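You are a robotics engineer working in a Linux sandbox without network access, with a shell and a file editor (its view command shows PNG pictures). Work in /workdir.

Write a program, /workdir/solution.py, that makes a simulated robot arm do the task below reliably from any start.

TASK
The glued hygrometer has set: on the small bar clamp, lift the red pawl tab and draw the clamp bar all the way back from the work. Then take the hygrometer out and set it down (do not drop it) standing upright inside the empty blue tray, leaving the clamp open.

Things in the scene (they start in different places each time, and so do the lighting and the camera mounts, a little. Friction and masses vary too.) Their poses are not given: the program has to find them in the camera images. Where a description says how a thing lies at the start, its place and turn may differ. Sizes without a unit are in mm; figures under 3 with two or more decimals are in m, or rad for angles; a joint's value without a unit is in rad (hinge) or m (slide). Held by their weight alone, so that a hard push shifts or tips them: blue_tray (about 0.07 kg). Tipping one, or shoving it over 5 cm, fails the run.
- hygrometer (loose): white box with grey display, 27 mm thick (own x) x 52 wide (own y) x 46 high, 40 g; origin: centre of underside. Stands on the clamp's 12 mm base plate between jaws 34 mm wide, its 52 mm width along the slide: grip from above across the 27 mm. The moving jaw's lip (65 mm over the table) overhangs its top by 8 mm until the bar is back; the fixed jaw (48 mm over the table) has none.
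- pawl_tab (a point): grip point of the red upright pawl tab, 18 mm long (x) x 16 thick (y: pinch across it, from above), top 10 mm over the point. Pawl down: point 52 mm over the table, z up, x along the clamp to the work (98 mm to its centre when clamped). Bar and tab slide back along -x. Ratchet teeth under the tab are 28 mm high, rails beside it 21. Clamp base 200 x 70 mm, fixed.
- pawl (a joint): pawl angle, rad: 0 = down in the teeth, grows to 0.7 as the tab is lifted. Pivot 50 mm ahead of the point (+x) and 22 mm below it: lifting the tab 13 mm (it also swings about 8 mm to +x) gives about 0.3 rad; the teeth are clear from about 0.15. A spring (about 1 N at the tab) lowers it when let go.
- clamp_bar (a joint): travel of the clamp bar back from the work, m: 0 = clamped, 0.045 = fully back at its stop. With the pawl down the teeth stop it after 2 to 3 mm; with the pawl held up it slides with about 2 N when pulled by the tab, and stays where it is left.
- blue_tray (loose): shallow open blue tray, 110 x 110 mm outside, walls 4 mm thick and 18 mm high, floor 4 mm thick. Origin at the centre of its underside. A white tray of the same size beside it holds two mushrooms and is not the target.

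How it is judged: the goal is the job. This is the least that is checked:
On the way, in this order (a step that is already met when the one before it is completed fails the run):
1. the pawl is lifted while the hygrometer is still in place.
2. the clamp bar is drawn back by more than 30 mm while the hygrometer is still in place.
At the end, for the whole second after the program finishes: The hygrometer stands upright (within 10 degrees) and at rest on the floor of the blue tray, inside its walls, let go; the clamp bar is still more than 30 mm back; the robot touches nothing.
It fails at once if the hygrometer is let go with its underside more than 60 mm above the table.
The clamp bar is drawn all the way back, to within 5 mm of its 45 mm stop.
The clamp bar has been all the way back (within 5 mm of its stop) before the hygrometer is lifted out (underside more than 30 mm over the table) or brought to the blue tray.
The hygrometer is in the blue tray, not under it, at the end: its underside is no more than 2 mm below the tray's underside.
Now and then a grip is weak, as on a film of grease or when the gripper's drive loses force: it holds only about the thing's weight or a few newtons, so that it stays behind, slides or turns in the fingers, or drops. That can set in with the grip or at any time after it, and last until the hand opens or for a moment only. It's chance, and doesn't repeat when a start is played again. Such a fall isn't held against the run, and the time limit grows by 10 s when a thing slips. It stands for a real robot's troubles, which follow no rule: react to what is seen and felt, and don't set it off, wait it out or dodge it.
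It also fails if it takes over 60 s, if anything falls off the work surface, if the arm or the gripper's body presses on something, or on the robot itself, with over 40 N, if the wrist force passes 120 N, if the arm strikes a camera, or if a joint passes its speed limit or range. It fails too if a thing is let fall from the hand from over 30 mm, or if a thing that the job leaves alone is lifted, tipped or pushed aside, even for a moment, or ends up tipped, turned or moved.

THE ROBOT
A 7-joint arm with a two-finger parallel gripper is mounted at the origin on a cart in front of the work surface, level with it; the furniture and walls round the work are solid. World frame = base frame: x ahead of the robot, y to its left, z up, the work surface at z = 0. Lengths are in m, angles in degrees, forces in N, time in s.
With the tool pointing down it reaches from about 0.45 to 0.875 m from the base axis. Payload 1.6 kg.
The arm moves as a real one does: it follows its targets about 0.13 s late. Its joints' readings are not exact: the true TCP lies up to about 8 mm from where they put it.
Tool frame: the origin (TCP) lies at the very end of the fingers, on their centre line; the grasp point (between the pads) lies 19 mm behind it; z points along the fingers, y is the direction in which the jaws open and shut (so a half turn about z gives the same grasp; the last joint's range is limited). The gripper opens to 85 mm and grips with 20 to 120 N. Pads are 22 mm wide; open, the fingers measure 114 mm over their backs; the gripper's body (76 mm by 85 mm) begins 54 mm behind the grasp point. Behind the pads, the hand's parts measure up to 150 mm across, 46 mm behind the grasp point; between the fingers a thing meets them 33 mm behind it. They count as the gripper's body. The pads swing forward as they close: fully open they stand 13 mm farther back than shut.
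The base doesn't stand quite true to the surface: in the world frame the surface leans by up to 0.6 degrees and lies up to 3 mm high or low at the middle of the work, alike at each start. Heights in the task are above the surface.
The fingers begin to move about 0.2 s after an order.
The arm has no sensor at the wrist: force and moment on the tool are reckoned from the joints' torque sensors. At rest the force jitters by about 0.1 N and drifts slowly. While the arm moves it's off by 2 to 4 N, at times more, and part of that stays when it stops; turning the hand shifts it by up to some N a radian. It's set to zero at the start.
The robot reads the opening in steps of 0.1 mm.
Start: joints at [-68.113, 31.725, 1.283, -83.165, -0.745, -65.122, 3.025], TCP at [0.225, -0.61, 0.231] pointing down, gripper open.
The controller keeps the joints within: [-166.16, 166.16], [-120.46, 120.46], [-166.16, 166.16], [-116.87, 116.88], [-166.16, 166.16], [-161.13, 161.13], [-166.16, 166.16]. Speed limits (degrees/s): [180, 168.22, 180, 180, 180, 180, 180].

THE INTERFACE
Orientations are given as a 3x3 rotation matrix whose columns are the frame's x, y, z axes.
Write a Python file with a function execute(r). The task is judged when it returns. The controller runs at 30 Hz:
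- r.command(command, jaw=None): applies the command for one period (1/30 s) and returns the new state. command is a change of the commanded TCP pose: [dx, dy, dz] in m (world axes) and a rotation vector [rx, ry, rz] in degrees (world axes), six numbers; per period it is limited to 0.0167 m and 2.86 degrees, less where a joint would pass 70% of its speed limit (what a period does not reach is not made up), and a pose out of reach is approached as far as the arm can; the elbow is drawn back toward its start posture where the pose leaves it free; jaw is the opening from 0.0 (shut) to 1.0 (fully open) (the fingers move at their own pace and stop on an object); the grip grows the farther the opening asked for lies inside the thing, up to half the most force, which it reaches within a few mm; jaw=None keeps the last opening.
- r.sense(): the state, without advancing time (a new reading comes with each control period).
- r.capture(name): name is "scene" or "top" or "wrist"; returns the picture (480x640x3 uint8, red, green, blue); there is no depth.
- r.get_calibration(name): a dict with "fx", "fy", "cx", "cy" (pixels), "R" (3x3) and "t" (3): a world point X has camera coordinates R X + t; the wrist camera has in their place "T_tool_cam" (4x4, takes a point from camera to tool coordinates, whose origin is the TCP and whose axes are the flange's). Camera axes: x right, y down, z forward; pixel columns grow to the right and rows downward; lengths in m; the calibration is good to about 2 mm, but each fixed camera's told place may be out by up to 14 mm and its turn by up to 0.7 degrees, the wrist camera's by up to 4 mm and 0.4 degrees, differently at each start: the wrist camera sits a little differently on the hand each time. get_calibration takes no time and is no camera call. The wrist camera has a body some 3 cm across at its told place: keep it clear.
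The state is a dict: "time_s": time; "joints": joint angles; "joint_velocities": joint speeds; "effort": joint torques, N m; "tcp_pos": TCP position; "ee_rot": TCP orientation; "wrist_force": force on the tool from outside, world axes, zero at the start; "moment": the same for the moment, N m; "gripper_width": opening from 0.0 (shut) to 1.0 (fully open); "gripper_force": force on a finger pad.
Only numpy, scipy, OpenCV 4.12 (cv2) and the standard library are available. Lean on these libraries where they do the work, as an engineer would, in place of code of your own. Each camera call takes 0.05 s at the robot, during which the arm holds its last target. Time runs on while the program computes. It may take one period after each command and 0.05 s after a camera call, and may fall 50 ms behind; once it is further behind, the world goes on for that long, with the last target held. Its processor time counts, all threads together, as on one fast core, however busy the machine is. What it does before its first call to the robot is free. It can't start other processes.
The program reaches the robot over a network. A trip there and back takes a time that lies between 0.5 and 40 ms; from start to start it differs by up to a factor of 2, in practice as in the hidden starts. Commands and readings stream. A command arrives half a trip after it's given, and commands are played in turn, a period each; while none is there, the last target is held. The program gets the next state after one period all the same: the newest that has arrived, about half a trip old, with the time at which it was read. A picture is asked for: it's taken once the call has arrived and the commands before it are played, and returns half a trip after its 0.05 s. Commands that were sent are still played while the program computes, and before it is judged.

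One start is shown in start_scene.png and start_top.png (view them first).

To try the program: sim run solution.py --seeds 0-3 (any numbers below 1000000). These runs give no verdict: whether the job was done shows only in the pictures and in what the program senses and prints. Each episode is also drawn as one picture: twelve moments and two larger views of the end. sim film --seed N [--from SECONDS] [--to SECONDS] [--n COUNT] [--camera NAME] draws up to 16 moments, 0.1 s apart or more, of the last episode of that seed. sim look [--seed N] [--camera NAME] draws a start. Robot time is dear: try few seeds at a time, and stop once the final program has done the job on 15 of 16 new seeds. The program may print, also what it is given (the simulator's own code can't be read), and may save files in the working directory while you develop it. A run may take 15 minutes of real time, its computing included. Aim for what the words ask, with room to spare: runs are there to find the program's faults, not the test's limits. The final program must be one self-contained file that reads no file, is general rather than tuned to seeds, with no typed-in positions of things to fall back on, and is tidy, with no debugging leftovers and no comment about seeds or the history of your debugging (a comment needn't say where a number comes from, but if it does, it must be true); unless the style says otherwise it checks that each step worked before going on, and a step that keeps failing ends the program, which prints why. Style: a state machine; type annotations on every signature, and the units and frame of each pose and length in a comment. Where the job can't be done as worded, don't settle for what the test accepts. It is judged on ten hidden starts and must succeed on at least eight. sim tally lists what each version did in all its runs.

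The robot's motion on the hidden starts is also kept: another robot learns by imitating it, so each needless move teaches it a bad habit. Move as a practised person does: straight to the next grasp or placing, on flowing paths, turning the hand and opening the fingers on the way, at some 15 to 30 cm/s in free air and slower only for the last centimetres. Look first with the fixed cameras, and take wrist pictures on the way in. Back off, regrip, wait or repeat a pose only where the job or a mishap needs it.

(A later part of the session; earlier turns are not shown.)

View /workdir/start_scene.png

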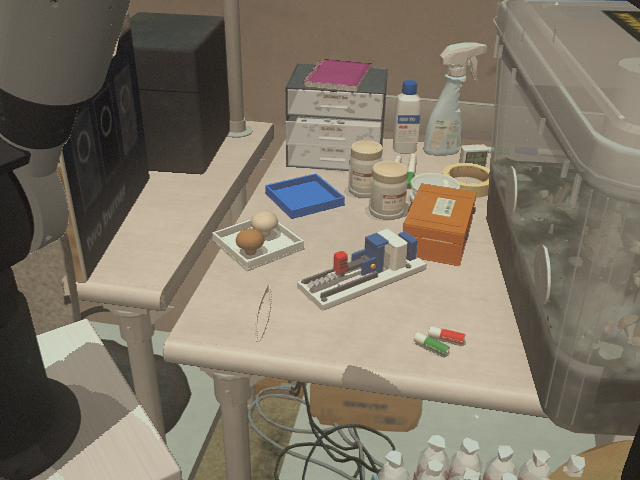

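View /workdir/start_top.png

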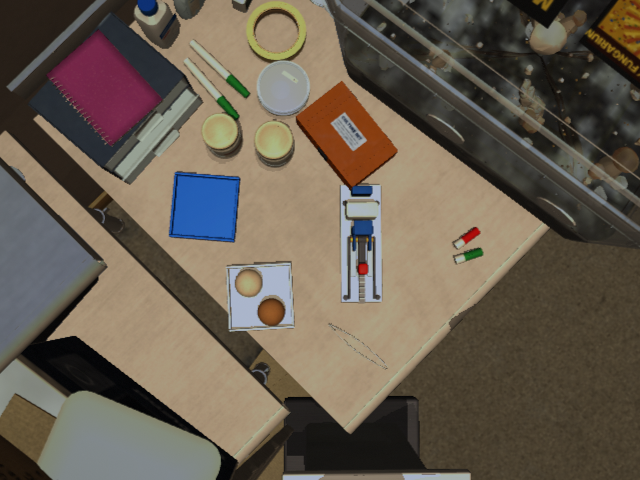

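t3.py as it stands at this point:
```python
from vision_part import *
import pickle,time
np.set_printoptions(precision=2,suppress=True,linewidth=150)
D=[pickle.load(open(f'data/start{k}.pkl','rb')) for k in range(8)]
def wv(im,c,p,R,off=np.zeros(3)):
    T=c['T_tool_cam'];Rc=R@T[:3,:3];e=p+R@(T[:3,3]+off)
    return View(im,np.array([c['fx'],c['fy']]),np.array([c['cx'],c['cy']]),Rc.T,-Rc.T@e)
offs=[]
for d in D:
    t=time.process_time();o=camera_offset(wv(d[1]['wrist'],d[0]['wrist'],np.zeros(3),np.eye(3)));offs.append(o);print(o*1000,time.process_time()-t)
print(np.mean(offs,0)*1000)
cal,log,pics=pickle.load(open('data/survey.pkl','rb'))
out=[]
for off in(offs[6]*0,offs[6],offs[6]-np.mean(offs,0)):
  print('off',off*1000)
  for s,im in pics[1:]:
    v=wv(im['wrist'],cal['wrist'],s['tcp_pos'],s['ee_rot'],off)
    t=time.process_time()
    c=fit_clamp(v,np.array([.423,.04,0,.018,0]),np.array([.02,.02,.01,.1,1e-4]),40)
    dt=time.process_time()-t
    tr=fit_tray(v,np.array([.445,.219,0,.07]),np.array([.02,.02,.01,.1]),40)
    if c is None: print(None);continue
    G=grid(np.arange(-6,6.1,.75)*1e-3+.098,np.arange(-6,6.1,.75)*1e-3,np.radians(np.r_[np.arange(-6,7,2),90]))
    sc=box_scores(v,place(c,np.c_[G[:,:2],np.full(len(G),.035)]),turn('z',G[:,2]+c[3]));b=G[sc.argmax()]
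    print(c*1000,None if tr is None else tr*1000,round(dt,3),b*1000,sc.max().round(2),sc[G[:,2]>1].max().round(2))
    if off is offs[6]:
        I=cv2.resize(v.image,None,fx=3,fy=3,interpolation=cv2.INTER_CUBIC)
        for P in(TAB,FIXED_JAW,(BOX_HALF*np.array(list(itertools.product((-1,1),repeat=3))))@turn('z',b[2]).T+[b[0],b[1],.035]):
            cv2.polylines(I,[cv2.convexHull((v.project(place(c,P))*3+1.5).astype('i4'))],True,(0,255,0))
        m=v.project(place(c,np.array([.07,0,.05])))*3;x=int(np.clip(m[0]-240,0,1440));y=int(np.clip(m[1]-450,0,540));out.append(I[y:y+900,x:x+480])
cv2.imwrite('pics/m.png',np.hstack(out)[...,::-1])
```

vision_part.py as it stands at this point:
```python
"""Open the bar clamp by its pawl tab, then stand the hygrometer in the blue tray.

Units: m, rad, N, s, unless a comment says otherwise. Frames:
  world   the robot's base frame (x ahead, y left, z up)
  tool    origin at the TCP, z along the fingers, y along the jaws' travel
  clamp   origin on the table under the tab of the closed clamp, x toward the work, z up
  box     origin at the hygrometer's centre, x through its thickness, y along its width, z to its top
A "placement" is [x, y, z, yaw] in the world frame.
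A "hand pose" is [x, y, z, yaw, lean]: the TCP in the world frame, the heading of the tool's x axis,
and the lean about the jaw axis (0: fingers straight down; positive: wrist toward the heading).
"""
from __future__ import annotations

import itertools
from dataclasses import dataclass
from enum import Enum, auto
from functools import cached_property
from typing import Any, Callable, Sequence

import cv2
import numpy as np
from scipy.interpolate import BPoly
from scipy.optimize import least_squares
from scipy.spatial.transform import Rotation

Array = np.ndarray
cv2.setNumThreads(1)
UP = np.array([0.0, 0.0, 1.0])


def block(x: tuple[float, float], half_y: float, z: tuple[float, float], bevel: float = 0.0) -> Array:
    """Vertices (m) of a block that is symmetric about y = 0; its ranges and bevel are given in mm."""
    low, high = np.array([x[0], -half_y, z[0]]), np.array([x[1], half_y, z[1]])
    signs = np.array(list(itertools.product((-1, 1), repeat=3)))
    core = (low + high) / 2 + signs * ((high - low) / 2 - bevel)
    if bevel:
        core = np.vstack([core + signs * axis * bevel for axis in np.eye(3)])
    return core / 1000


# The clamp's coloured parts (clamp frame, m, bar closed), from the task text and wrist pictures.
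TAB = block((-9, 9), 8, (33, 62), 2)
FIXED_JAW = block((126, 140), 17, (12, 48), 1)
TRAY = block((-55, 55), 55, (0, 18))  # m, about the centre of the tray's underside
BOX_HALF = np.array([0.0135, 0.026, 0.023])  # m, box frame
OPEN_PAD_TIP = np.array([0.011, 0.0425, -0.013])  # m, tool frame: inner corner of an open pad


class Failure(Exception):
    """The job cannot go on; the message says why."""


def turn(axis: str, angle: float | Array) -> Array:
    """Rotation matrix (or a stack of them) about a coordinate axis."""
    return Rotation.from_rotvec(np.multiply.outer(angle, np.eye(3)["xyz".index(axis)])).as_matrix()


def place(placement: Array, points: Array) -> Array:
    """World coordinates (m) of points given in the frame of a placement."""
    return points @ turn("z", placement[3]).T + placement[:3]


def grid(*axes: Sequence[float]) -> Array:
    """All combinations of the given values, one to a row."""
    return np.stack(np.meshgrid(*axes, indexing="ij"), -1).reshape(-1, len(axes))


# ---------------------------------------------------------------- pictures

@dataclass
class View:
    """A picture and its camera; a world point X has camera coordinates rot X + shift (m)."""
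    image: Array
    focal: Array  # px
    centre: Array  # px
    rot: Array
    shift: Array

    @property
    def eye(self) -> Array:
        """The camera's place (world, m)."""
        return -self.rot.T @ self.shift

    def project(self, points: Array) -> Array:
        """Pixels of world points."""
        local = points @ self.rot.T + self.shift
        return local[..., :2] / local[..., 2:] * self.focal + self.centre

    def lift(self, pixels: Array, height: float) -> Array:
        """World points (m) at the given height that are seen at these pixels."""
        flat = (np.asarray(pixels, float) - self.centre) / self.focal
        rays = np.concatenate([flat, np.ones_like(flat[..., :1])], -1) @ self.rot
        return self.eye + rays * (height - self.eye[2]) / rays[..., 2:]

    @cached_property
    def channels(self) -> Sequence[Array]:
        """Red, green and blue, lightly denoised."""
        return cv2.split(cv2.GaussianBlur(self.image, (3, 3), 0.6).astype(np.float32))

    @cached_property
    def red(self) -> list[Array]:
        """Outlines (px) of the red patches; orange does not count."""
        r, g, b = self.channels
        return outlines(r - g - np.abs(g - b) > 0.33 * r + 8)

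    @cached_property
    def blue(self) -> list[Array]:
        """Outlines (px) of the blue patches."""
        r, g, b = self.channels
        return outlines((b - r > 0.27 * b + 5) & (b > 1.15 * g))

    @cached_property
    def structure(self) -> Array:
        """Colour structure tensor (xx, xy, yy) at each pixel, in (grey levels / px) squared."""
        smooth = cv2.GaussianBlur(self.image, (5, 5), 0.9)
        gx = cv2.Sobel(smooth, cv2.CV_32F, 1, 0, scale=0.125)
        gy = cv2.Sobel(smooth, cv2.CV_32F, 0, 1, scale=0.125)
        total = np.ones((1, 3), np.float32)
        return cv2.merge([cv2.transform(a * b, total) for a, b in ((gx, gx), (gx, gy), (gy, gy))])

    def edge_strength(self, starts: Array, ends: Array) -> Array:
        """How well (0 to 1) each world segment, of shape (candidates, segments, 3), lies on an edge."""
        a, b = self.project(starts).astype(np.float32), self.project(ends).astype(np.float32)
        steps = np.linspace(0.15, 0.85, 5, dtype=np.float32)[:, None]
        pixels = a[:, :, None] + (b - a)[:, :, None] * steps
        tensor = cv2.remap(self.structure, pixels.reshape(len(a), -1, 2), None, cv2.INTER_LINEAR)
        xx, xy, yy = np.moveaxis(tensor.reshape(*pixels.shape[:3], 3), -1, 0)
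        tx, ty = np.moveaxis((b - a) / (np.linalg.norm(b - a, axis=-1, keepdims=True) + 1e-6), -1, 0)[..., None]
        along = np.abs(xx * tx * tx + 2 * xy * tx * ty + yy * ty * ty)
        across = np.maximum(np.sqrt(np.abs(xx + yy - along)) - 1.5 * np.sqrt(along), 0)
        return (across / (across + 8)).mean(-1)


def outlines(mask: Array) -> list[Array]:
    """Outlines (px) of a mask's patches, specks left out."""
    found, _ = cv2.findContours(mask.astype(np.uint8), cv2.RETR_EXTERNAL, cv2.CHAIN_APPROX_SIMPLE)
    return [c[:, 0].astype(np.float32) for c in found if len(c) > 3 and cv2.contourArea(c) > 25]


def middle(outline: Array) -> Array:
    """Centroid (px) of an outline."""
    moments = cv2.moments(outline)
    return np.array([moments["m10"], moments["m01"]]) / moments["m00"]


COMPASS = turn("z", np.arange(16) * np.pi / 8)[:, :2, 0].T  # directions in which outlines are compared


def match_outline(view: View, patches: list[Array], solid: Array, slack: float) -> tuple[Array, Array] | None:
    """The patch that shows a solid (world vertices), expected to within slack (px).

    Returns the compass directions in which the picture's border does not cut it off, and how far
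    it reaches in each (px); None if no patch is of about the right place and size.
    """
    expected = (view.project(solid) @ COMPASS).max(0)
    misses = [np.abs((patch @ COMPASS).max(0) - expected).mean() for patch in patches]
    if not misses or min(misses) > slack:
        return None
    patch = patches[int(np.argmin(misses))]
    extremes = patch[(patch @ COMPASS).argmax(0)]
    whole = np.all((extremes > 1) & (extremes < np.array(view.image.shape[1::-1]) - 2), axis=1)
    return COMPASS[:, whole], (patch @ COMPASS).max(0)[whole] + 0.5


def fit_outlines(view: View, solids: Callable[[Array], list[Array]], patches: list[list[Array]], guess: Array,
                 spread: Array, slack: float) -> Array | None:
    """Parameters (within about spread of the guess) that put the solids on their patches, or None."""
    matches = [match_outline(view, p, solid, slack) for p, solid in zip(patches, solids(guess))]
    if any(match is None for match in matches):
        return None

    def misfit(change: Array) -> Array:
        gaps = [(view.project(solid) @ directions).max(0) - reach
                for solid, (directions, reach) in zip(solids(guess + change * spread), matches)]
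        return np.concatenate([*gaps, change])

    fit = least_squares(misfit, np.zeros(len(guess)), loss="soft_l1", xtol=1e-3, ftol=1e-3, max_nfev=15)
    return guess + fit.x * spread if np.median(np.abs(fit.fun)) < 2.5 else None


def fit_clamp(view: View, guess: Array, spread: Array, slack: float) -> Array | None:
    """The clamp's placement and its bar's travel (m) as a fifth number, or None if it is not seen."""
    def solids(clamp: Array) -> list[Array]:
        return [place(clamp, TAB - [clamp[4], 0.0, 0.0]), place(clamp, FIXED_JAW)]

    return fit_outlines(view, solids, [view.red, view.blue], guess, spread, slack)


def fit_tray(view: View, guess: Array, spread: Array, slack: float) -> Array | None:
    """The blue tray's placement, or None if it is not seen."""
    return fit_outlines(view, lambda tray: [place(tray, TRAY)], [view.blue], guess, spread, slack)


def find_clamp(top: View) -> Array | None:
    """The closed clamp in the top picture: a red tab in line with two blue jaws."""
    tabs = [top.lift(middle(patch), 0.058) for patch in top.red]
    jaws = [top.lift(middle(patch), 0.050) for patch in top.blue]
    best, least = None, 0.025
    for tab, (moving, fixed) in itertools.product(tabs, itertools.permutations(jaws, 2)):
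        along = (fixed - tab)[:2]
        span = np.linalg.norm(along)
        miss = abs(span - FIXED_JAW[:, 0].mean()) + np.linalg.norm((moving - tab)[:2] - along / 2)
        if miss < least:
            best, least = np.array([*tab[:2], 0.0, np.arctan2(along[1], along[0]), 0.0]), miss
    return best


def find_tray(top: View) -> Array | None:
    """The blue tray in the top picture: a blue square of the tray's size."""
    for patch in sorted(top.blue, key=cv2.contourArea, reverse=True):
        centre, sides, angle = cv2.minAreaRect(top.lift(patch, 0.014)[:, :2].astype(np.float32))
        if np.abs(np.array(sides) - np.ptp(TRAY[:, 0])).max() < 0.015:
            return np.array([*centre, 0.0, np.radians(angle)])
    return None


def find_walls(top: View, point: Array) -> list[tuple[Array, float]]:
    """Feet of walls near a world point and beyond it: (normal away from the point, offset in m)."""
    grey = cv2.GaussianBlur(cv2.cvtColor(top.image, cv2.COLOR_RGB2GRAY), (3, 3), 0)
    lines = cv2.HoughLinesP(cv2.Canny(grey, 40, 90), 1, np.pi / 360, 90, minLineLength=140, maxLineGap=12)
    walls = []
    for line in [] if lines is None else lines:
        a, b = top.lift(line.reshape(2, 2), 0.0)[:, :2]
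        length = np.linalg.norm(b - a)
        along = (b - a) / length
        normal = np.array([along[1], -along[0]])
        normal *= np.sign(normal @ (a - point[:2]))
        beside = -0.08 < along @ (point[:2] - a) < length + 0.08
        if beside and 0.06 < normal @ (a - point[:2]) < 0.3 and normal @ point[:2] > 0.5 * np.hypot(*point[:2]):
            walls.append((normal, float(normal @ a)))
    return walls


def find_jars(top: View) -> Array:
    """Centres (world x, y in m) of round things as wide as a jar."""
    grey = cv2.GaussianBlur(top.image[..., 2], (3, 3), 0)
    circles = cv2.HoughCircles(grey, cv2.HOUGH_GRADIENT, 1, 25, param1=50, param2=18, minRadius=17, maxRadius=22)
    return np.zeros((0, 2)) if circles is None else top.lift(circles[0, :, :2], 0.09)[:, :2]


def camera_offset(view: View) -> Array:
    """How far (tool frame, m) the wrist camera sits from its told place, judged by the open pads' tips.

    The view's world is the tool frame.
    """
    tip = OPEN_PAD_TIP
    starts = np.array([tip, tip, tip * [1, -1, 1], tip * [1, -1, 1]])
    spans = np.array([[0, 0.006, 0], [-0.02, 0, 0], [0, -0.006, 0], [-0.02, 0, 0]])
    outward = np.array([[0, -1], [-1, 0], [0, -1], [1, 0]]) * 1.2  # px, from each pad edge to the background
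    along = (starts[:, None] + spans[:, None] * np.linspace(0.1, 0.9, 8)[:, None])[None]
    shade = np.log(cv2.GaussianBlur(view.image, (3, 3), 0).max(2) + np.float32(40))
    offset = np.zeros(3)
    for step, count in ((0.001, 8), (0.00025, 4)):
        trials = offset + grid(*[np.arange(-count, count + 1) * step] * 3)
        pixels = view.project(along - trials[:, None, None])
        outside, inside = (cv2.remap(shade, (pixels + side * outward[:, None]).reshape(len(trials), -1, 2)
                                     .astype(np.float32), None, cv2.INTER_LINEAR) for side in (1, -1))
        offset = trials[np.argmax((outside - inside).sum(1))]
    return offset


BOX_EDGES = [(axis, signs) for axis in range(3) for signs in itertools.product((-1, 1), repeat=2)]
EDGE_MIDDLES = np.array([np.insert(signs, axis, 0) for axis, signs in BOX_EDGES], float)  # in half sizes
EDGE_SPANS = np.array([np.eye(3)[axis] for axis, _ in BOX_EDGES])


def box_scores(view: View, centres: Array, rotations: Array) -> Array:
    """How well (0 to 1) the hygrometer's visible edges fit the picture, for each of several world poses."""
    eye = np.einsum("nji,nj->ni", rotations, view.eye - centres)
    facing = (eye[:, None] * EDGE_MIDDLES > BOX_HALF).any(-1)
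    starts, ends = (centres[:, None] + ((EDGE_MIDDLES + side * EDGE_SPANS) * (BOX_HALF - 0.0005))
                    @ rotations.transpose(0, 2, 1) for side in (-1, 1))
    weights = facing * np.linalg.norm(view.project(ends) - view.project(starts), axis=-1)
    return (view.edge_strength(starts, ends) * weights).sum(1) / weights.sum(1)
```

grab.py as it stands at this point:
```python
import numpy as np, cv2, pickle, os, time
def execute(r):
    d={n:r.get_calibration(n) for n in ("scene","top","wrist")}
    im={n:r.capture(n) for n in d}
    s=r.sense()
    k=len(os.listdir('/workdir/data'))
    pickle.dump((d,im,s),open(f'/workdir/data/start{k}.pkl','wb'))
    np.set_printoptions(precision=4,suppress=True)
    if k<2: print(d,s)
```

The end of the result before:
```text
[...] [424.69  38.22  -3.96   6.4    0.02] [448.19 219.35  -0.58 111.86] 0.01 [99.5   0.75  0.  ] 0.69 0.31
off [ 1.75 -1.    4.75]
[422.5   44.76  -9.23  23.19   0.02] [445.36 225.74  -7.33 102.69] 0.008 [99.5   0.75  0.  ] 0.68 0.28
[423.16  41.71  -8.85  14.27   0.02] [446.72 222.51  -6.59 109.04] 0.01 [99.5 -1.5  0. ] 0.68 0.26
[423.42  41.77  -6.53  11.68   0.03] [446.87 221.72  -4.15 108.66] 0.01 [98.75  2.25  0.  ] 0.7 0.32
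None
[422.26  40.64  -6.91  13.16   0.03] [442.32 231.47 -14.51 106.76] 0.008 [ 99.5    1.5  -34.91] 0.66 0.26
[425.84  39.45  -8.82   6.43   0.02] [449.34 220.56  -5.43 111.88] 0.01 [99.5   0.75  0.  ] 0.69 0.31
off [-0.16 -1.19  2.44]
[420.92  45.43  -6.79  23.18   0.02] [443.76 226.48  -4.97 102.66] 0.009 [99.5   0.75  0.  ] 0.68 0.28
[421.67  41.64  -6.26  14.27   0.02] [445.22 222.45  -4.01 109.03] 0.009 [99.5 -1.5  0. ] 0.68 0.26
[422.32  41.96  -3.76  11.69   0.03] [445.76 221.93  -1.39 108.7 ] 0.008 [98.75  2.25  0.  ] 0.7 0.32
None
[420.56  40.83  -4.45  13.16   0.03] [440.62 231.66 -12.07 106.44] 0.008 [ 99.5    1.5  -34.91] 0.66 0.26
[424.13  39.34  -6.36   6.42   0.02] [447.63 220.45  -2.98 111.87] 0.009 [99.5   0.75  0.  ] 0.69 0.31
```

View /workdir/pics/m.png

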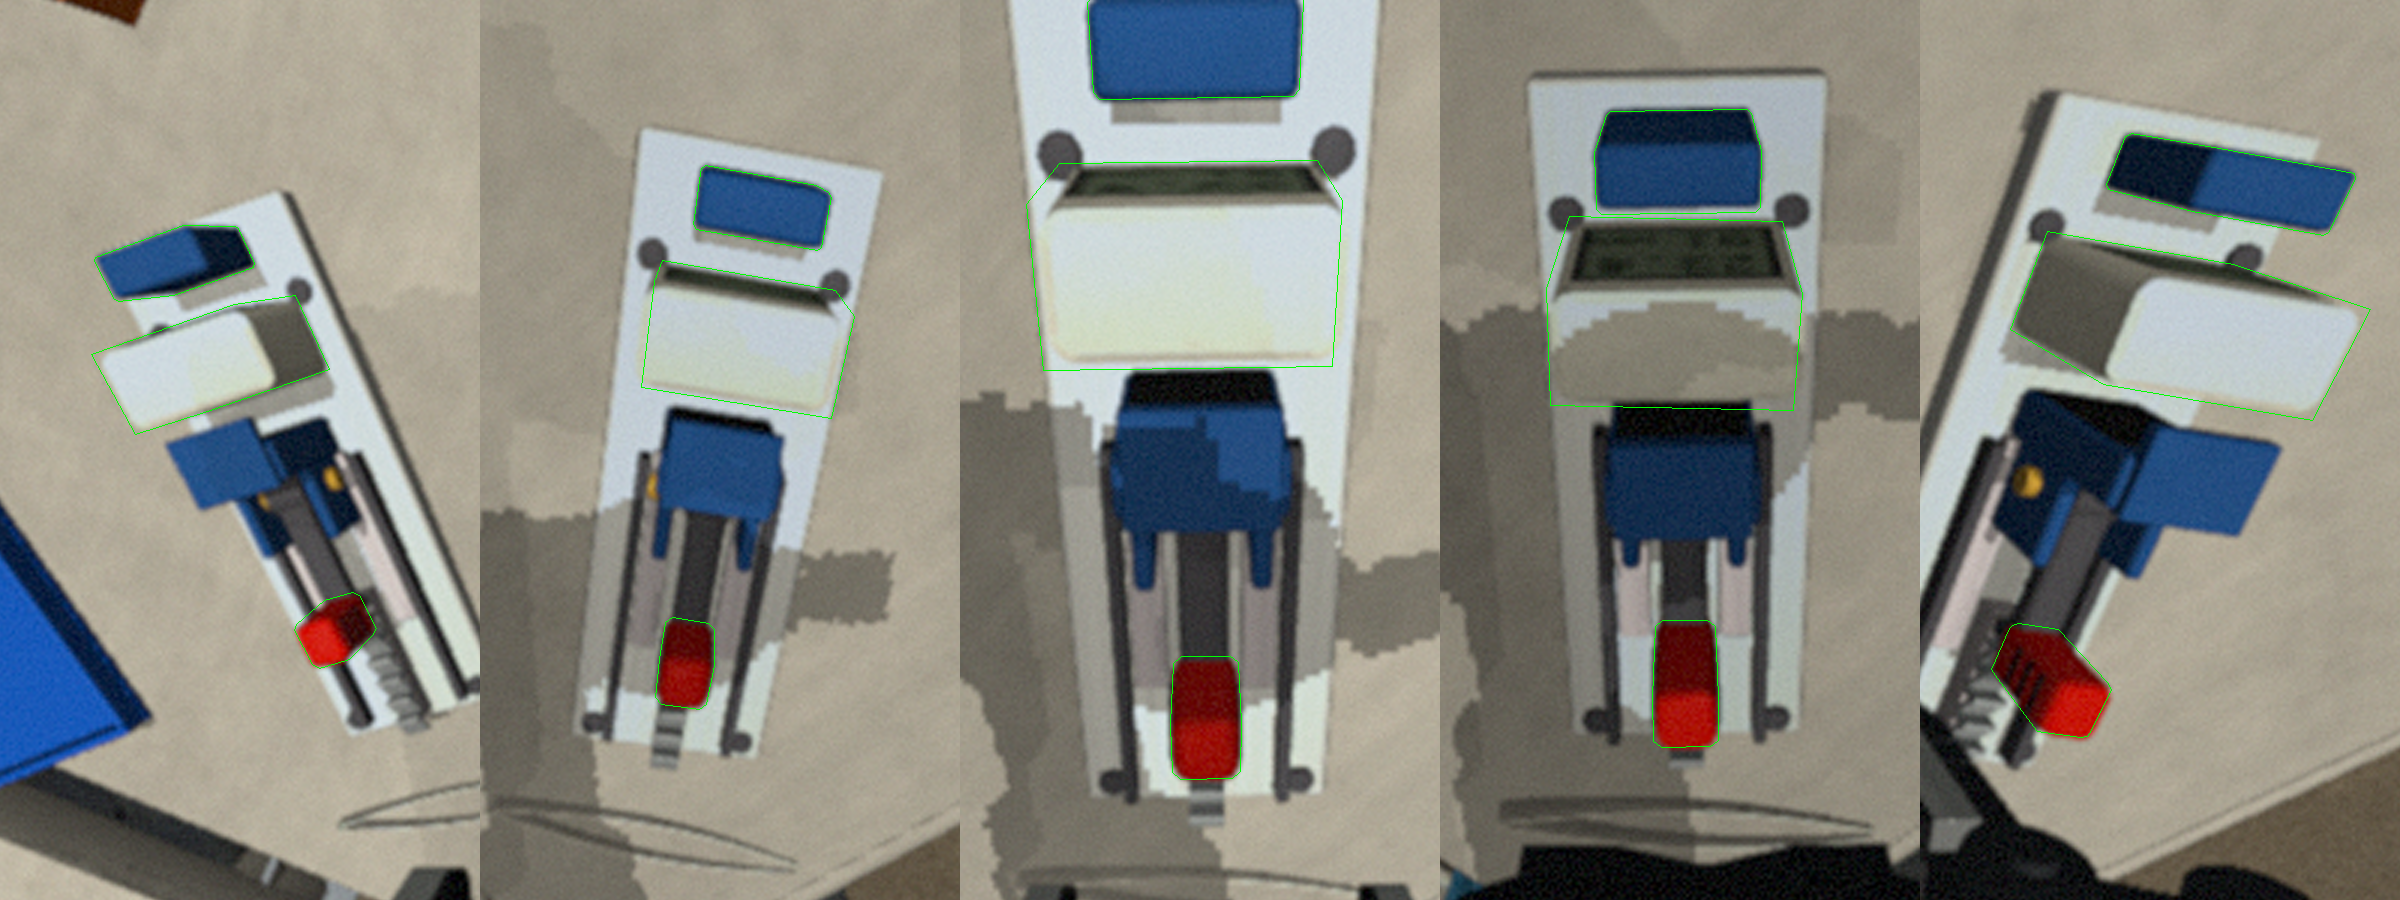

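```bash
cd /workdir; cat > t4.py <<'E'
exec(open('t3.py').read().split('offs=[]')[0])
cal,log,pics=pickle.load(open('data/survey.pkl','rb'))
obs=[]
for s,im in pics[1:]:
    v=wv(im['wrist'],cal['wrist'],s['tcp_pos'],s['ee_rot']);c=np.array([.423,.04,0,.018])
    for k,(P,pa) in enumerate(((place(c,TAB),v.red),(place(c,FIXED_JAW),v.blue),(place(np.array([.445,.219,0,.1]),TRAY),v.blue))):
        m=match_outline(v,pa,P,25)
        if m is not None: obs.append((s,k,m))
def res(p,use):
    c,t,off,rot=p[:4],p[4:8],p[8:11],p[11:14];f,k1=p[14]*use[0],p[15]*use[1];d=p[16:]
    S=[place(c,block((-9,9),8,(33+d[0],62),2+d[1])),place(c,block((126+d[2],140+d[3]),17,(12,48),1)),place(t,TRAY)]
    r=[]
    for s,k,(D_,reach) in obs:
        v=wv(None,cal['wrist'],s['tcp_pos'],s['ee_rot'],off)
        L=(S[k]@v.rot.T+v.shift)@Rotation.from_rotvec(rot).as_matrix();x=L[:,:2]/L[:,2:]
        x=x*(1+f+k1*(x**2).sum(1,keepdims=True))*v.focal+v.centre
        r.append((x@D_).max(0)-reach+d[4+(k>0)])
    return np.r_[np.concatenate(r),off/.004*.5,rot/.008*.5,d*.05,p[14:16]*.1]
for use in((0,0),(1,0),(0,1),(1,1)):
    f=least_squares(res,np.r_[.423,.04,0,.018,.445,.219,0,.1,np.zeros(14)],args=(use,),loss='soft_l1',f_scale=.5,x_scale='jac')
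    print(use,round(f.cost,1),len(f.fun),f.x[:16]*1000,f.x[16:])
E
python3 t4.py
```

```text
(0, 0) 51.0 252 [422.8   43.17   1.27   1.43 447.83 221.     0.64  97.28  -1.57  -2.3    0.88   1.56   0.19  12.52  -0.     0.  ] [-3.14  1.25 -0.97 -1.71 -0.52 -1.09]
(1, 0) 50.3 252 [422.71  43.15   0.4    0.93 447.81 221.07  -0.27  97.24  -0.77  -1.98   0.07   1.03  -0.98  12.74   6.5    0.  ] [-3.07  1.21 -0.71 -1.62 -0.54 -1.01]
(0, 1) 50.6 252 [422.69  43.17   1.64   1.59 447.76 221.     1.    97.33  -1.88  -2.39   0.99   1.73   0.47  12.5    0.    -3.15] [-3.47  1.36 -0.98 -1.71 -0.51 -1.09]
(1, 1) 49.9 252 [422.57  43.14   0.8    1.01 447.74 221.06   0.11  97.17  -1.07  -2.04   0.1    1.21  -0.77  12.76   6.99  -3.56] [-3.48  1.34 -0.71 -1.61 -0.53 -1.01]
```

```bash
cd /workdir; python3 - <<'E'
s=open('vision_part.py').read()
s=s.replace("TAB = block((-9, 9), 8, (33, 62), 2)","TAB = block((-9, 9), 8, (30, 62), 3)").replace("block((126, 140), 17, (12, 48), 1)","block((125, 138.3), 17, (12, 48), 1)")
s=s.replace("[whole] + 0.5","[whole] + 1.3  # the colour tests lose a rim of this width")
s=s.replace("import BPoly","import BSpline")
s+='''

def refine_box(views: Sequence[View], centre: Array, rotation: Array, shifts: Array, axis: Array,
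               levels: Sequence[tuple[float, int, float, int]]) -> tuple[Array, Array, float]:
    """The best-fitting hygrometer pose (world centre, rotation) near a guess, and its score.

    It may move along the two world directions in shifts and turn about axis. Each level of the
    search gives a step (m), the steps to each side, a turn (rad) and the turns to each side.
    """
    score = 0.0
    for step, steps, angle, angles in levels:
        line = np.arange(-steps, steps + 1) * step
        trials = grid(line, line, np.arange(-angles, angles + 1) * angle)
        centres = centre + trials[:, :2] @ shifts
        rotations = Rotation.from_rotvec(trials[:, 2:] * axis).as_matrix() @ rotation
        scores = np.mean([box_scores(view, centres, rotations) for view in views], axis=0)
        best = int(np.argmax(scores))
        centre, rotation, score = centres[best], rotations[best], float(scores[best])
    return centre, rotation, score
'''
open('vision_part.py','w').write(s)
E
cat > motion_part.py <<'E'


# ---------------------------------------------------------------- the arm

PERIOD = 1 / 30  # s
STROKE = 0.085  # m, the gripper's full opening
FAST, NEAR, CREEP = 0.28, 0.10, 0.02  # m/s: in free air, close to things, feeling for contact
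ACCELERATION = 0.9  # m/s^2
POSE_SCALE = np.array([1, 1, 1, 0.22, 0.22])  # m of path that a metre or a radian of a hand pose counts for
SHOULDER = np.array([0.0, 0.0, 0.281])  # m, world; fitted to the joint and TCP readings
WRIST_TO_TCP = 0.309  # m, from the same fit
LEAST_SPAN = 0.512  # m from shoulder to wrist; the elbow meets its limit at about 0.495
PICTURE_AGE = 0.03  # s by which a picture precedes the state that arrives with it


def hand_rotation(pose: Array) -> Array:
    """The tool's axes in the world for a hand pose."""
    return turn("z", pose[3]) @ turn("y", pose[4]) @ np.diag([1.0, -1.0, -1.0])


def behind(poses: Array, distance: float, ahead: float = 0.0) -> Array:
    """World points (m) up the tool's axis from the TCP of hand poses, and ahead along the tool's x."""
    yaw, lean = poses[..., 3], poses[..., 4]
    out = distance * np.sin(lean) + ahead * np.cos(lean)
    rise = distance * np.cos(lean) - ahead * np.sin(lean)
    return poses[..., :3] + np.stack([out * np.cos(yaw), out * np.sin(yaw), rise], -1)


def backed_off(pose: Array, distance: float) -> Array:
    """The hand pose drawn back along its fingers by a distance (m)."""
    return np.r_[behind(pose, distance), pose[3:]]


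def raised(pose: Array, height: float) -> Array:
    """The hand pose moved up by a height (m)."""
    return pose + [0, 0, height, 0, 0]


def span(poses: Array) -> Array:
    """Distance (m) from shoulder to wrist at hand poses."""
    return np.linalg.norm(behind(poses, WRIST_TO_TCP) - SHOULDER, axis=-1)


def within_reach(pose: Array) -> Array:
    """The hand pose, leaning outward as much as it must to keep the elbow off its limit."""
    poses = pose + np.outer(np.arange(0, 0.7, 0.01), [0, 0, 0, 0, 1])
    return poses[np.argmax(span(poses) >= LEAST_SPAN)]


class Arm:
    """Smooth motion between hand poses, the gripper, and pictures with their cameras' poses."""

    def __init__(self, robot: Any) -> None:
        self.robot = robot
        self.state = robot.sense()
        self.states = [self.state]
        self.rotation = np.array(self.state["ee_rot"])  # commanded tool axes, world
        self.pose = self.measured_pose()  # commanded hand pose
        self.speed = 0.0  # m/s along the path
        self.opening = STROKE  # m, as ordered
        self.camera_offset = np.zeros(3)  # m, tool frame

    @property
    def width(self) -> float:
        """The measured opening (m)."""
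        return self.state["gripper_width"] * STROKE

    def measured_pose(self) -> Array:
        """The hand pose by the joints' readings."""
        axes = np.array(self.state["ee_rot"])
        return np.r_[self.state["tcp_pos"], np.arctan2(axes[0, 1], -axes[1, 1]), np.arctan2(-axes[2, 0], -axes[2, 2])]

    def force(self, periods: int) -> Array:
        """Force on the tool (world, N), averaged over the last few periods."""
        return np.mean([state["wrist_force"] for state in self.states[-periods:]], axis=0)

    def step(self, pose: Array) -> None:
        """Commands a hand pose for one period."""
        rotation = hand_rotation(pose)
        change = Rotation.from_matrix(rotation @ self.rotation.T).as_rotvec(degrees=True)
        self.state = self.robot.command(np.r_[pose[:3] - self.pose[:3], change], self.opening / STROKE)
        self.states.append(self.state)
        self.pose, self.rotation = pose.copy(), rotation

    def hold(self, seconds: float, until: Callable[[], bool] = lambda: False) -> bool:
        """Stands still for a time, or until a condition holds; tells whether it did."""
        self.speed = 0.0
        for _ in range(round(seconds / PERIOD)):
            self.step(self.pose)
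            if until():
                return True
        return False

    def glide(self, guides: Sequence[Array], speed: float, end_speed: float = 0.0,
              until: Callable[[], bool] = lambda: False) -> bool:
        """Moves to the last hand pose on a smooth curve that rounds the others, at speeds in m/s.

        Breaks off when the condition holds, and tells whether it did.
        """
        points = np.array([self.pose, *guides])
        degree = min(3, len(guides))
        knots = np.r_[np.zeros(degree), np.linspace(0, 1, len(points) - degree + 1), np.ones(degree)]
        path = BSpline(knots, points, degree)(np.linspace(0, 1, 120))
        legs = np.diff(path, axis=0) * POSE_SCALE
        lengths = np.linalg.norm(legs, axis=1) + 1e-9
        distance = np.r_[0, np.cumsum(lengths)]
        bends = np.linalg.norm(np.diff(legs / lengths[:, None], axis=0), axis=1) / lengths[1:]
        squared = np.r_[self.speed ** 2, np.minimum(speed ** 2, 1.5 * ACCELERATION / (bends + 1e-6)), end_speed ** 2]
        gain = 2 * ACCELERATION * distance
        squared = np.minimum(np.minimum.accumulate(squared - gain) + gain,
                             np.minimum.accumulate((squared + gain)[::-1])[::-1] - gain)
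        speeds = np.sqrt(np.maximum(squared, 1e-8))
        times = np.r_[0, np.cumsum(2 * lengths / (speeds[1:] + speeds[:-1]))]
        for moment in np.linspace(0, times[-1], max(1, round(times[-1] / PERIOD)) + 1)[1:]:
            self.step(np.array([np.interp(moment, times, column) for column in path.T]))
            self.speed = float(np.interp(moment, times, speeds))
            if until():
                return True
        return False

    def grip(self, width: float) -> bool:
        """Closes on a thing of this width (m); tells whether the fingers stopped on it."""
        self.opening = width - 0.009

        def stopped() -> bool:
            still = abs(self.state["gripper_width"] - self.states[-2]["gripper_width"]) * STROKE < 0.0003
            return still and self.width < width + 0.004

        return self.hold(1.2, stopped) and self.holds(width)

    def holds(self, width: float) -> bool:
        """Whether something of about this width (m) is between the fingers."""
        return self.width > width - 0.004

    def release(self, opening: float) -> None:
        """Opens toward a width (m), and waits until the pads are off what they held."""
        free = min(self.width + 0.005, opening - 0.001)
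        self.opening = opening
        self.hold(0.8, lambda: self.width > free)

    def view(self, name: str, rotation: Array, eye: Array, image: Array) -> View:
        """A picture from the named camera, given the camera's axes and place (m)."""
        lens = self.robot.get_calibration(name)
        return View(image, np.array([lens["fx"], lens["fy"]]), np.array([lens["cx"], lens["cy"]]),
                    rotation.T, -rotation.T @ eye)

    def look(self, name: str) -> View:
        """A picture from a fixed camera."""
        lens = self.robot.get_calibration(name)
        rotation = np.array(lens["R"]).T
        return self.view(name, rotation, -rotation @ lens["t"], self.robot.capture(name))

    def look_in_hand(self) -> View:
        """A wrist picture whose world is the tool frame."""
        mount = np.array(self.robot.get_calibration("wrist")["T_tool_cam"])
        return self.view("wrist", mount[:3, :3], mount[:3, 3] + self.camera_offset, self.robot.capture("wrist"))

    def look_from_wrist(self) -> View:
        """A wrist picture, placed in the world by the hand's pose at the moment it was taken."""
        local = self.look_in_hand()
        before, after = self.state, self.robot.sense()
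        share = 1 - PICTURE_AGE / max(after["time_s"] - before["time_s"], PICTURE_AGE)
        tcp = (1 - share) * np.array(before["tcp_pos"]) + share * np.array(after["tcp_pos"])
        axes = Rotation.from_matrix([before["ee_rot"], after["ee_rot"]]).mean([1 - share, share]).as_matrix()
        return self.view("wrist", axes @ local.rot.T, tcp + axes @ local.eye, local.image)


# ---------------------------------------------------------------- the job

TAB_WIDTH = 0.016  # m
TAB_GRIP = np.array([0.0, 0.0, 0.054])  # m, clamp frame: where the pads' centre goes
PAWL_PIVOT = np.array([0.050, 0.0, 0.030])  # m, clamp frame, bar closed
PAWL_LIFT = 0.28  # rad
BAR_TRAVEL = 0.045  # m
BAR_OPEN = 0.042  # m of travel that count as all the way back
SEAT = np.array([0.098, 0.0, 0.012 + BOX_HALF[2]])  # m, clamp frame: the clamped hygrometer's centre
TRAY_FLOOR = 0.004  # m
PAD_CENTRE = 0.019  # m behind the TCP
GRIP_ABOVE_CENTRE = 0.010  # m from the hygrometer's centre up to the pads' centre
CAMERA_BEHIND, CAMERA_AHEAD = 0.1425, 0.080  # m, the wrist camera from the TCP along the tool's -z and x
JAR_RADIUS = 0.034  # m
SEEN = 0.42  # least edge score of a hygrometer that is really there
TRIES = 4


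class Step(Enum):
    SURVEY = auto()
    REACH_TAB = auto()
    PINCH_TAB = auto()
    DRAW_BAR = auto()
    CHECK_BAR = auto()
    GRASP = auto()
    CARRY = auto()
    SET_DOWN = auto()
    CHECK_TRAY = auto()
    SEARCH = auto()
    DONE = auto()


class Job:
    """The state machine: each step is a method that checks its result and names the next step."""

    def __init__(self, robot: Any) -> None:
        self.arm = Arm(robot)
        self.clamp = np.zeros(5)  # placement, then the bar's travel (m)
        self.tray = np.zeros(4)  # placement
        self.top_error = np.zeros(3)  # m, world: what must be added to places seen by the top camera
        self.walls: list[tuple[Array, float]] = []  # world normal and offset (m), as the top camera sees them
        self.jars = np.zeros((0, 2))  # m, world x and y, as the top camera sees them
        self.box = np.zeros(4)  # placement of the standing hygrometer's centre
        self.box_width = 0.0  # m between the pads
        self.grasp_pose = np.zeros(5)  # hand pose at the hygrometer
        self.set_pose = np.zeros(5)  # hand pose with the hygrometer standing in the tray

    def run(self) -> None:
        """Runs the steps until the job is done, or raises Failure."""
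        visits = dict.fromkeys(Step, 0)
        step = Step.SURVEY
        while step is not Step.DONE:
            visits[step] += 1
            if visits[step] > TRIES:
                raise Failure(f"{step.name} did not work in {TRIES} tries")
            step = getattr(self, step.name.lower())()

    def retry(self, step: Step, reason: str) -> Step:
        """Reports a mishap and passes on the step that deals with it."""
        print(f"{self.arm.state['time_s']:.1f} s: {reason}")
        return step

    # ---- geometry

    def tab_pose(self, lean: float, pawl: float, travel: float) -> Array:
        """The hand pose that holds the tab, pinched at this lean, at a pawl angle and bar travel (m)."""
        pads = PAWL_PIVOT + turn("y", pawl) @ (TAB_GRIP - PAWL_PIVOT) - [travel, 0.0, 0.0]
        return backed_off(np.r_[place(self.clamp, pads), self.clamp[3], lean + pawl], -PAD_CENTRE)

    def pinch_pose(self) -> Array:
        """The hand pose at the tab, as upright as the arm's reach over the whole pull allows."""
        for lean in np.arange(0.0, 0.6, 0.02):
            ends = np.array([self.tab_pose(lean, 0.0, self.clamp[4]), self.tab_pose(lean, PAWL_LIFT, BAR_TRAVEL)])
            if span(ends).min() >= LEAST_SPAN:
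                return ends[0]
        raise Failure("the tab is out of reach")

    def crowding(self, poses: Array) -> Array:
        """By how much (m) hand poses lack room: from the elbow's limit, from walls and from jars."""
        lack = np.maximum(LEAST_SPAN - span(poses), 0)
        seen = poses - np.r_[self.top_error, 0, 0]
        camera, wrist = behind(seen, CAMERA_BEHIND, CAMERA_AHEAD), behind(seen, WRIST_TO_TCP)
        for points, room in ((camera, 0.035), (wrist, 0.105)):
            lack += np.max([points[:, :2] @ normal + room - offset for normal, offset in self.walls]
                           + [np.zeros(len(poses))], axis=0)
        across = np.stack([-np.sin(poses[:, 3]), np.cos(poses[:, 3])], -1)
        for jar in self.jars:
            to_jar = jar - behind(seen, 0.07)[:, :2]
            knuckle = across * np.clip((to_jar * across).sum(-1), -0.055, 0.055)[:, None]
            lack += np.maximum(JAR_RADIUS + 0.035 - np.linalg.norm(to_jar - knuckle, axis=-1), 0)
        return lack

    def plan_transfer(self) -> None:
        """Chooses the grasp and the set-down together, since the lean must be the same at both."""
        outward = self.tray[:2] / np.linalg.norm(self.tray[:2])
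        lean, swing, shift = grid(np.arange(-6, 8) * 0.04, np.arange(-10, 11) * 0.15, [0.0, 0.012]).T
        pad_reach = PAD_CENTRE  # the pads' centre stays put in the tool frame as they close
        grasps = np.c_[np.tile(self.box[:3] + UP * GRIP_ABOVE_CENTRE, (len(lean), 1)), np.full(len(lean), self.box[3]), lean]
        height = self.tray[2] + TRAY_FLOOR + BOX_HALF[2] + GRIP_ABOVE_CENTRE
        sets = np.c_[self.tray[:2] + np.outer(shift, outward), np.full(len(lean), height), self.box[3] + swing, lean]
        for poses in (grasps, sets):
            poses[:, :3] = behind(poses, -pad_reach)
        lack = self.crowding(grasps) + self.crowding(sets)
        for share in (0.35, 0.6, 0.8):
            lack += np.maximum(LEAST_SPAN - span(raised(grasps + share * (sets - grasps), 0.05)), 0)
        best = np.argmin(100 * lack + 1.5 * np.abs(lean) + 0.5 * np.abs(swing) + 15 * shift)
        self.grasp_pose, self.set_pose = grasps[best], sets[best]

    def see_clamp(self, view: View, spread: Array) -> bool:
        """Corrects the clamp, and with it what the top camera saw, by a wrist picture."""
        fit = fit_clamp(view, self.clamp, spread, 90.0)
        if fit is None:
            return False
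        shift = fit[:3] - self.clamp[:3]
        self.top_error += shift
        self.tray[:3] += shift
        self.clamp = fit
        return True

    # ---- steps

    def survey(self) -> Step:
        """Finds the clamp, the tray and the obstacles from above, and calibrates the wrist camera."""
        top = self.arm.look("top")
        clamp, tray = find_clamp(top), find_tray(top)
        if clamp is None or tray is None:
            return self.retry(Step.SURVEY, "the top camera does not show both the clamp and the blue tray")
        self.clamp, self.tray = clamp, tray
        self.walls = find_walls(top, place(clamp, SEAT))
        jars = find_jars(top)
        self.jars = jars[np.linalg.norm(jars - tray[:2], axis=1) > 0.075]
        self.arm.camera_offset = camera_offset(self.arm.look_in_hand())
        return Step.REACH_TAB

    def reach_tab(self) -> Step:
        """Swings in above the tab and takes a wrist picture on the way down."""
        arm = self.arm
        arm.opening = TAB_WIDTH + 0.022
        pinch = self.pinch_pose()
        lookout, above = backed_off(pinch, 0.115), backed_off(pinch, 0.18)
        halfway = within_reach((arm.pose + above) / 2)
        arm.glide([halfway, above, lookout], FAST, NEAR)
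        if not self.see_clamp(arm.look_from_wrist(), np.array([0.02, 0.02, 0.006, 0.05, 1e-4])):
            return self.retry(Step.REACH_TAB, "the wrist camera does not show the clamp")
        return Step.PINCH_TAB

    def pinch_tab(self) -> Step:
        """Comes down astride the tab and pinches it."""
        arm = self.arm
        arm.opening = TAB_WIDTH + 0.022
        pinch = self.pinch_pose()
        arm.glide([backed_off(pinch, 0.065), backed_off(pinch, 0.035), pinch], 0.17)
        if not arm.grip(TAB_WIDTH):
            return self.retry(Step.CHECK_BAR, "the fingers missed the tab")
        return Step.DRAW_BAR

    def draw_bar(self) -> Step:
        """Lifts the pawl about its pivot and pulls the bar back to its stop."""
        arm, lean, travel = self.arm, self.arm.pose[4], self.clamp[4]
        stops = [(0.4 * PAWL_LIFT, travel), (0.8 * PAWL_LIFT, travel), (PAWL_LIFT, travel + 0.001),
                 (PAWL_LIFT, (travel + BAR_TRAVEL) / 2), (PAWL_LIFT, BAR_TRAVEL + 0.001)]
        resting = arm.force(3)

        def troubled() -> bool:
            return not arm.holds(TAB_WIDTH) or bool(np.linalg.norm(arm.force(2) - resting) > 30)

        arm.glide([self.tab_pose(lean, *stop) for stop in stops], 0.11, until=troubled)
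        return Step.CHECK_BAR

    def check_bar(self) -> Step:
        """Lets the tab go, heads for the hygrometer, and checks by a picture on the way that the bar is back."""
        arm = self.arm
        arm.release(2 * BOX_HALF[1] + 0.022)
        start = arm.pose
        lookout = within_reach(np.r_[place(self.clamp, np.array([0.04, 0.0, 0.095])), self.clamp[3], 0.12])
        arm.glide([backed_off(start, 0.03), lookout + (start - lookout) * [0.4, 0.4, 0, 0.4, 0.4], lookout], 0.22, NEAR)
        view = arm.look_from_wrist()
        self.clamp[4] = BAR_TRAVEL
        if not self.see_clamp(view, np.array([0.002, 0.002, 0.001, 0.02, 0.05])):
            raise Failure("the wrist camera lost the clamp")
        if self.clamp[4] < BAR_OPEN:
            return self.retry(Step.PINCH_TAB, f"the bar is only {self.clamp[4] * 1000:.0f} mm back")
        levels = [(0.002, 2, 0.06, 2), (0.0007, 1, 0.02, 1)]
        fits = [refine_box([view], place(self.clamp, SEAT), turn("z", self.clamp[3] + quarter), np.eye(3)[:2], UP, levels)
                for quarter in (0.0, np.pi / 2)]
        side = int(fits[1][2] > fits[0][2])
        centre, rotation, score = fits[side]
        print("BOX", (turn("z", -self.clamp[3]) @ (centre - self.clamp[:3]) * 1000).round(1), [round(f[2], 2) for f in fits])  # DEV
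        if score < SEEN:
            return self.retry(Step.SEARCH, "the hygrometer is not seen between the jaws")
        self.box = np.r_[centre, np.arctan2(rotation[1, 0], rotation[0, 0]) - side * np.pi / 2]
        self.box_width = 2 * BOX_HALF[1 - side]
        return Step.GRASP

    def grasp(self) -> Step:
        """Comes down astride the hygrometer and grips it."""
        arm = self.arm
        self.plan_transfer()
        arm.opening = self.box_width + 0.022
        above = raised(self.grasp_pose, max(arm.pose[2] - self.grasp_pose[2], 0.05))
        arm.glide([(arm.pose + 2 * above) / 3, raised(self.grasp_pose, 0.04), raised(self.grasp_pose, 0.02), self.grasp_pose], 0.18)
        if not arm.grip(self.box_width):
            return self.retry(Step.SEARCH, "the fingers missed the hygrometer")
        return Step.CARRY

    def carry(self) -> Step:
        """Lifts the hygrometer out and carries it to just above the tray."""
        arm, start, end = self.arm, self.grasp_pose, self.set_pose
        route = np.linspace(start[:2], end[:2], 30) - self.top_error[:2]
        past_jar = any(np.linalg.norm(route - jar, axis=1).min() < JAR_RADIUS + 0.05 for jar in self.jars)
        level = end[2] + (0.125 if past_jar else 0.08)
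        guides = [np.r_[pose[:2], level, pose[3:]] for pose in (start + share * (end - start) for share in (0, 0.25, 0.75, 1))]
        if arm.glide([raised(start, 0.035), *guides, raised(end, 0.04)], FAST, NEAR, lambda: not arm.holds(self.box_width)):
            return self.retry(Step.SEARCH, "the hygrometer slipped out of the fingers")
        arm.look_in_hand()  # DEV
        return Step.SET_DOWN

    def set_down(self) -> Step:
        """Lowers the hygrometer until the tray's floor is felt, and lets go."""
        arm = self.arm
        arm.glide([raised(self.set_pose, 0.005)], NEAR, CREEP)
        free = arm.force(4)[2]
        if not arm.glide([raised(self.set_pose, -0.012)], CREEP, until=lambda: arm.force(1)[2] - free > 4):
            print("no contact")  # DEV
        print("CONTACT", ((arm.measured_pose() - self.set_pose) * 1000).round(1), (arm.camera_offset * 1000).round(1), (self.clamp * 1000).round(1))  # DEV
        arm.step(np.r_[arm.pose[:2], arm.measured_pose()[2], arm.pose[3:]])
        arm.release(self.box_width + 0.016)
        return Step.CHECK_TRAY

    def check_tray(self) -> Step:
        """Withdraws, and checks by a picture that the hygrometer stands in the tray."""
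        arm = self.arm
        arm.glide([raised(arm.pose, 0.08)], 0.2)
        arm.hold(0.1)
        arm.look_from_wrist()
        return Step.DONE

    def search(self) -> Step:
        raise Failure("search")


def execute(r: Any) -> None:
    """Does the job, or prints why it could not."""
    try:
        Job(r).run()
    except Failure as failure:
        print(f"Stopped: {failure}")
E
cat > wrap_part.py <<'E'


import pickle as _p, os as _os, time as _t
class _W:
    def __init__(s,r): s.r=r;s.log=[];s.pics=[];s.job=None;s.step='';s.marks=[]
    def command(s,c,j=None):
        st=s.r.command(c,j);s.log.append((st,np.array(c),j,s.step));return st
    def sense(s): return s.r.sense()
    def get_calibration(s,n): return s.r.get_calibration(n)
    def capture(s,n):
        b=s.r.sense();im=s.r.capture(n);s.pics.append(dict(name=n,im=im,before=b,after=s.r.sense(),i=len(s.log),step=s.step,clamp=s.job.clamp.copy(),tray=s.job.tray.copy(),box=s.job.box.copy()));return im
def execute(r):
    w=_W(r);job=Job(w);w.job=job
    for st in Step:
        n=st.name.lower()
        if hasattr(job,n):
            def f(g=getattr(job,n),n=n):
                w.step=n;w.marks.append((n,round(job.arm.state['time_s'],2)));return g()
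            setattr(job,n,f)
    if '_hook' in globals(): _hook(job,w)
    try: job.run()
    except Failure as e: print('Stopped:',e)
    finally:
        k=len([f for f in _os.listdir('/workdir/data') if f.startswith('run')])
        while True:
            try: fd=open(f'/workdir/data/run{k}.pkl','xb');break
            except FileExistsError: k+=1
        d={a:b for a,b in vars(job).items() if isinstance(b,(np.ndarray,float))}
        _p.dump(dict(log=w.log,pics=w.pics,cal={n:r.get_calibration(n) for n in('top','scene','wrist')},job=d,off=job.arm.camera_offset),fd);fd.close()
        print('run',k,w.marks,'maxj4',round(max(abs(l[0]['joints'][3]) for l in w.log),1),'lean',np.degrees(job.grasp_pose[3:]).round(),np.degrees(job.set_pose[3:]).round())
E
cat vision_part.py motion_part.py wrap_part.py > dev.py; sim run dev.py --seeds 6
```

```text
seed 6: ran (12.22 s)
  peaks (forces smoothed over 0.04 s; joint_speed as a share of its limit): {'wrist_N': 32.76, 'joint_speed': 0.23}
  printed:
    BOX [98.  2. 35.] [0.67, 0.25]
    CONTACT [ 0.2  0.2  1.6 -0.  -0.2] [ 1.8 -1.   4.8] [428.2  41.3  -3.3  14.5  47.5]
    run 0 [('survey', 0.0), ('reach_tab', 0.0), ('pinch_tab', 3.05), ('draw_bar', 4.34), ('check_bar', 5.41), ('grasp', 6.51), ('carry', 7.73), ('set_down', 9.03), ('check_tray', 10.12)] maxj4 115.2 lean [1. 2.] [1. 2.]
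seed 6 drawn, picture: /workdir/pics/film_10_6.png
1 run
```

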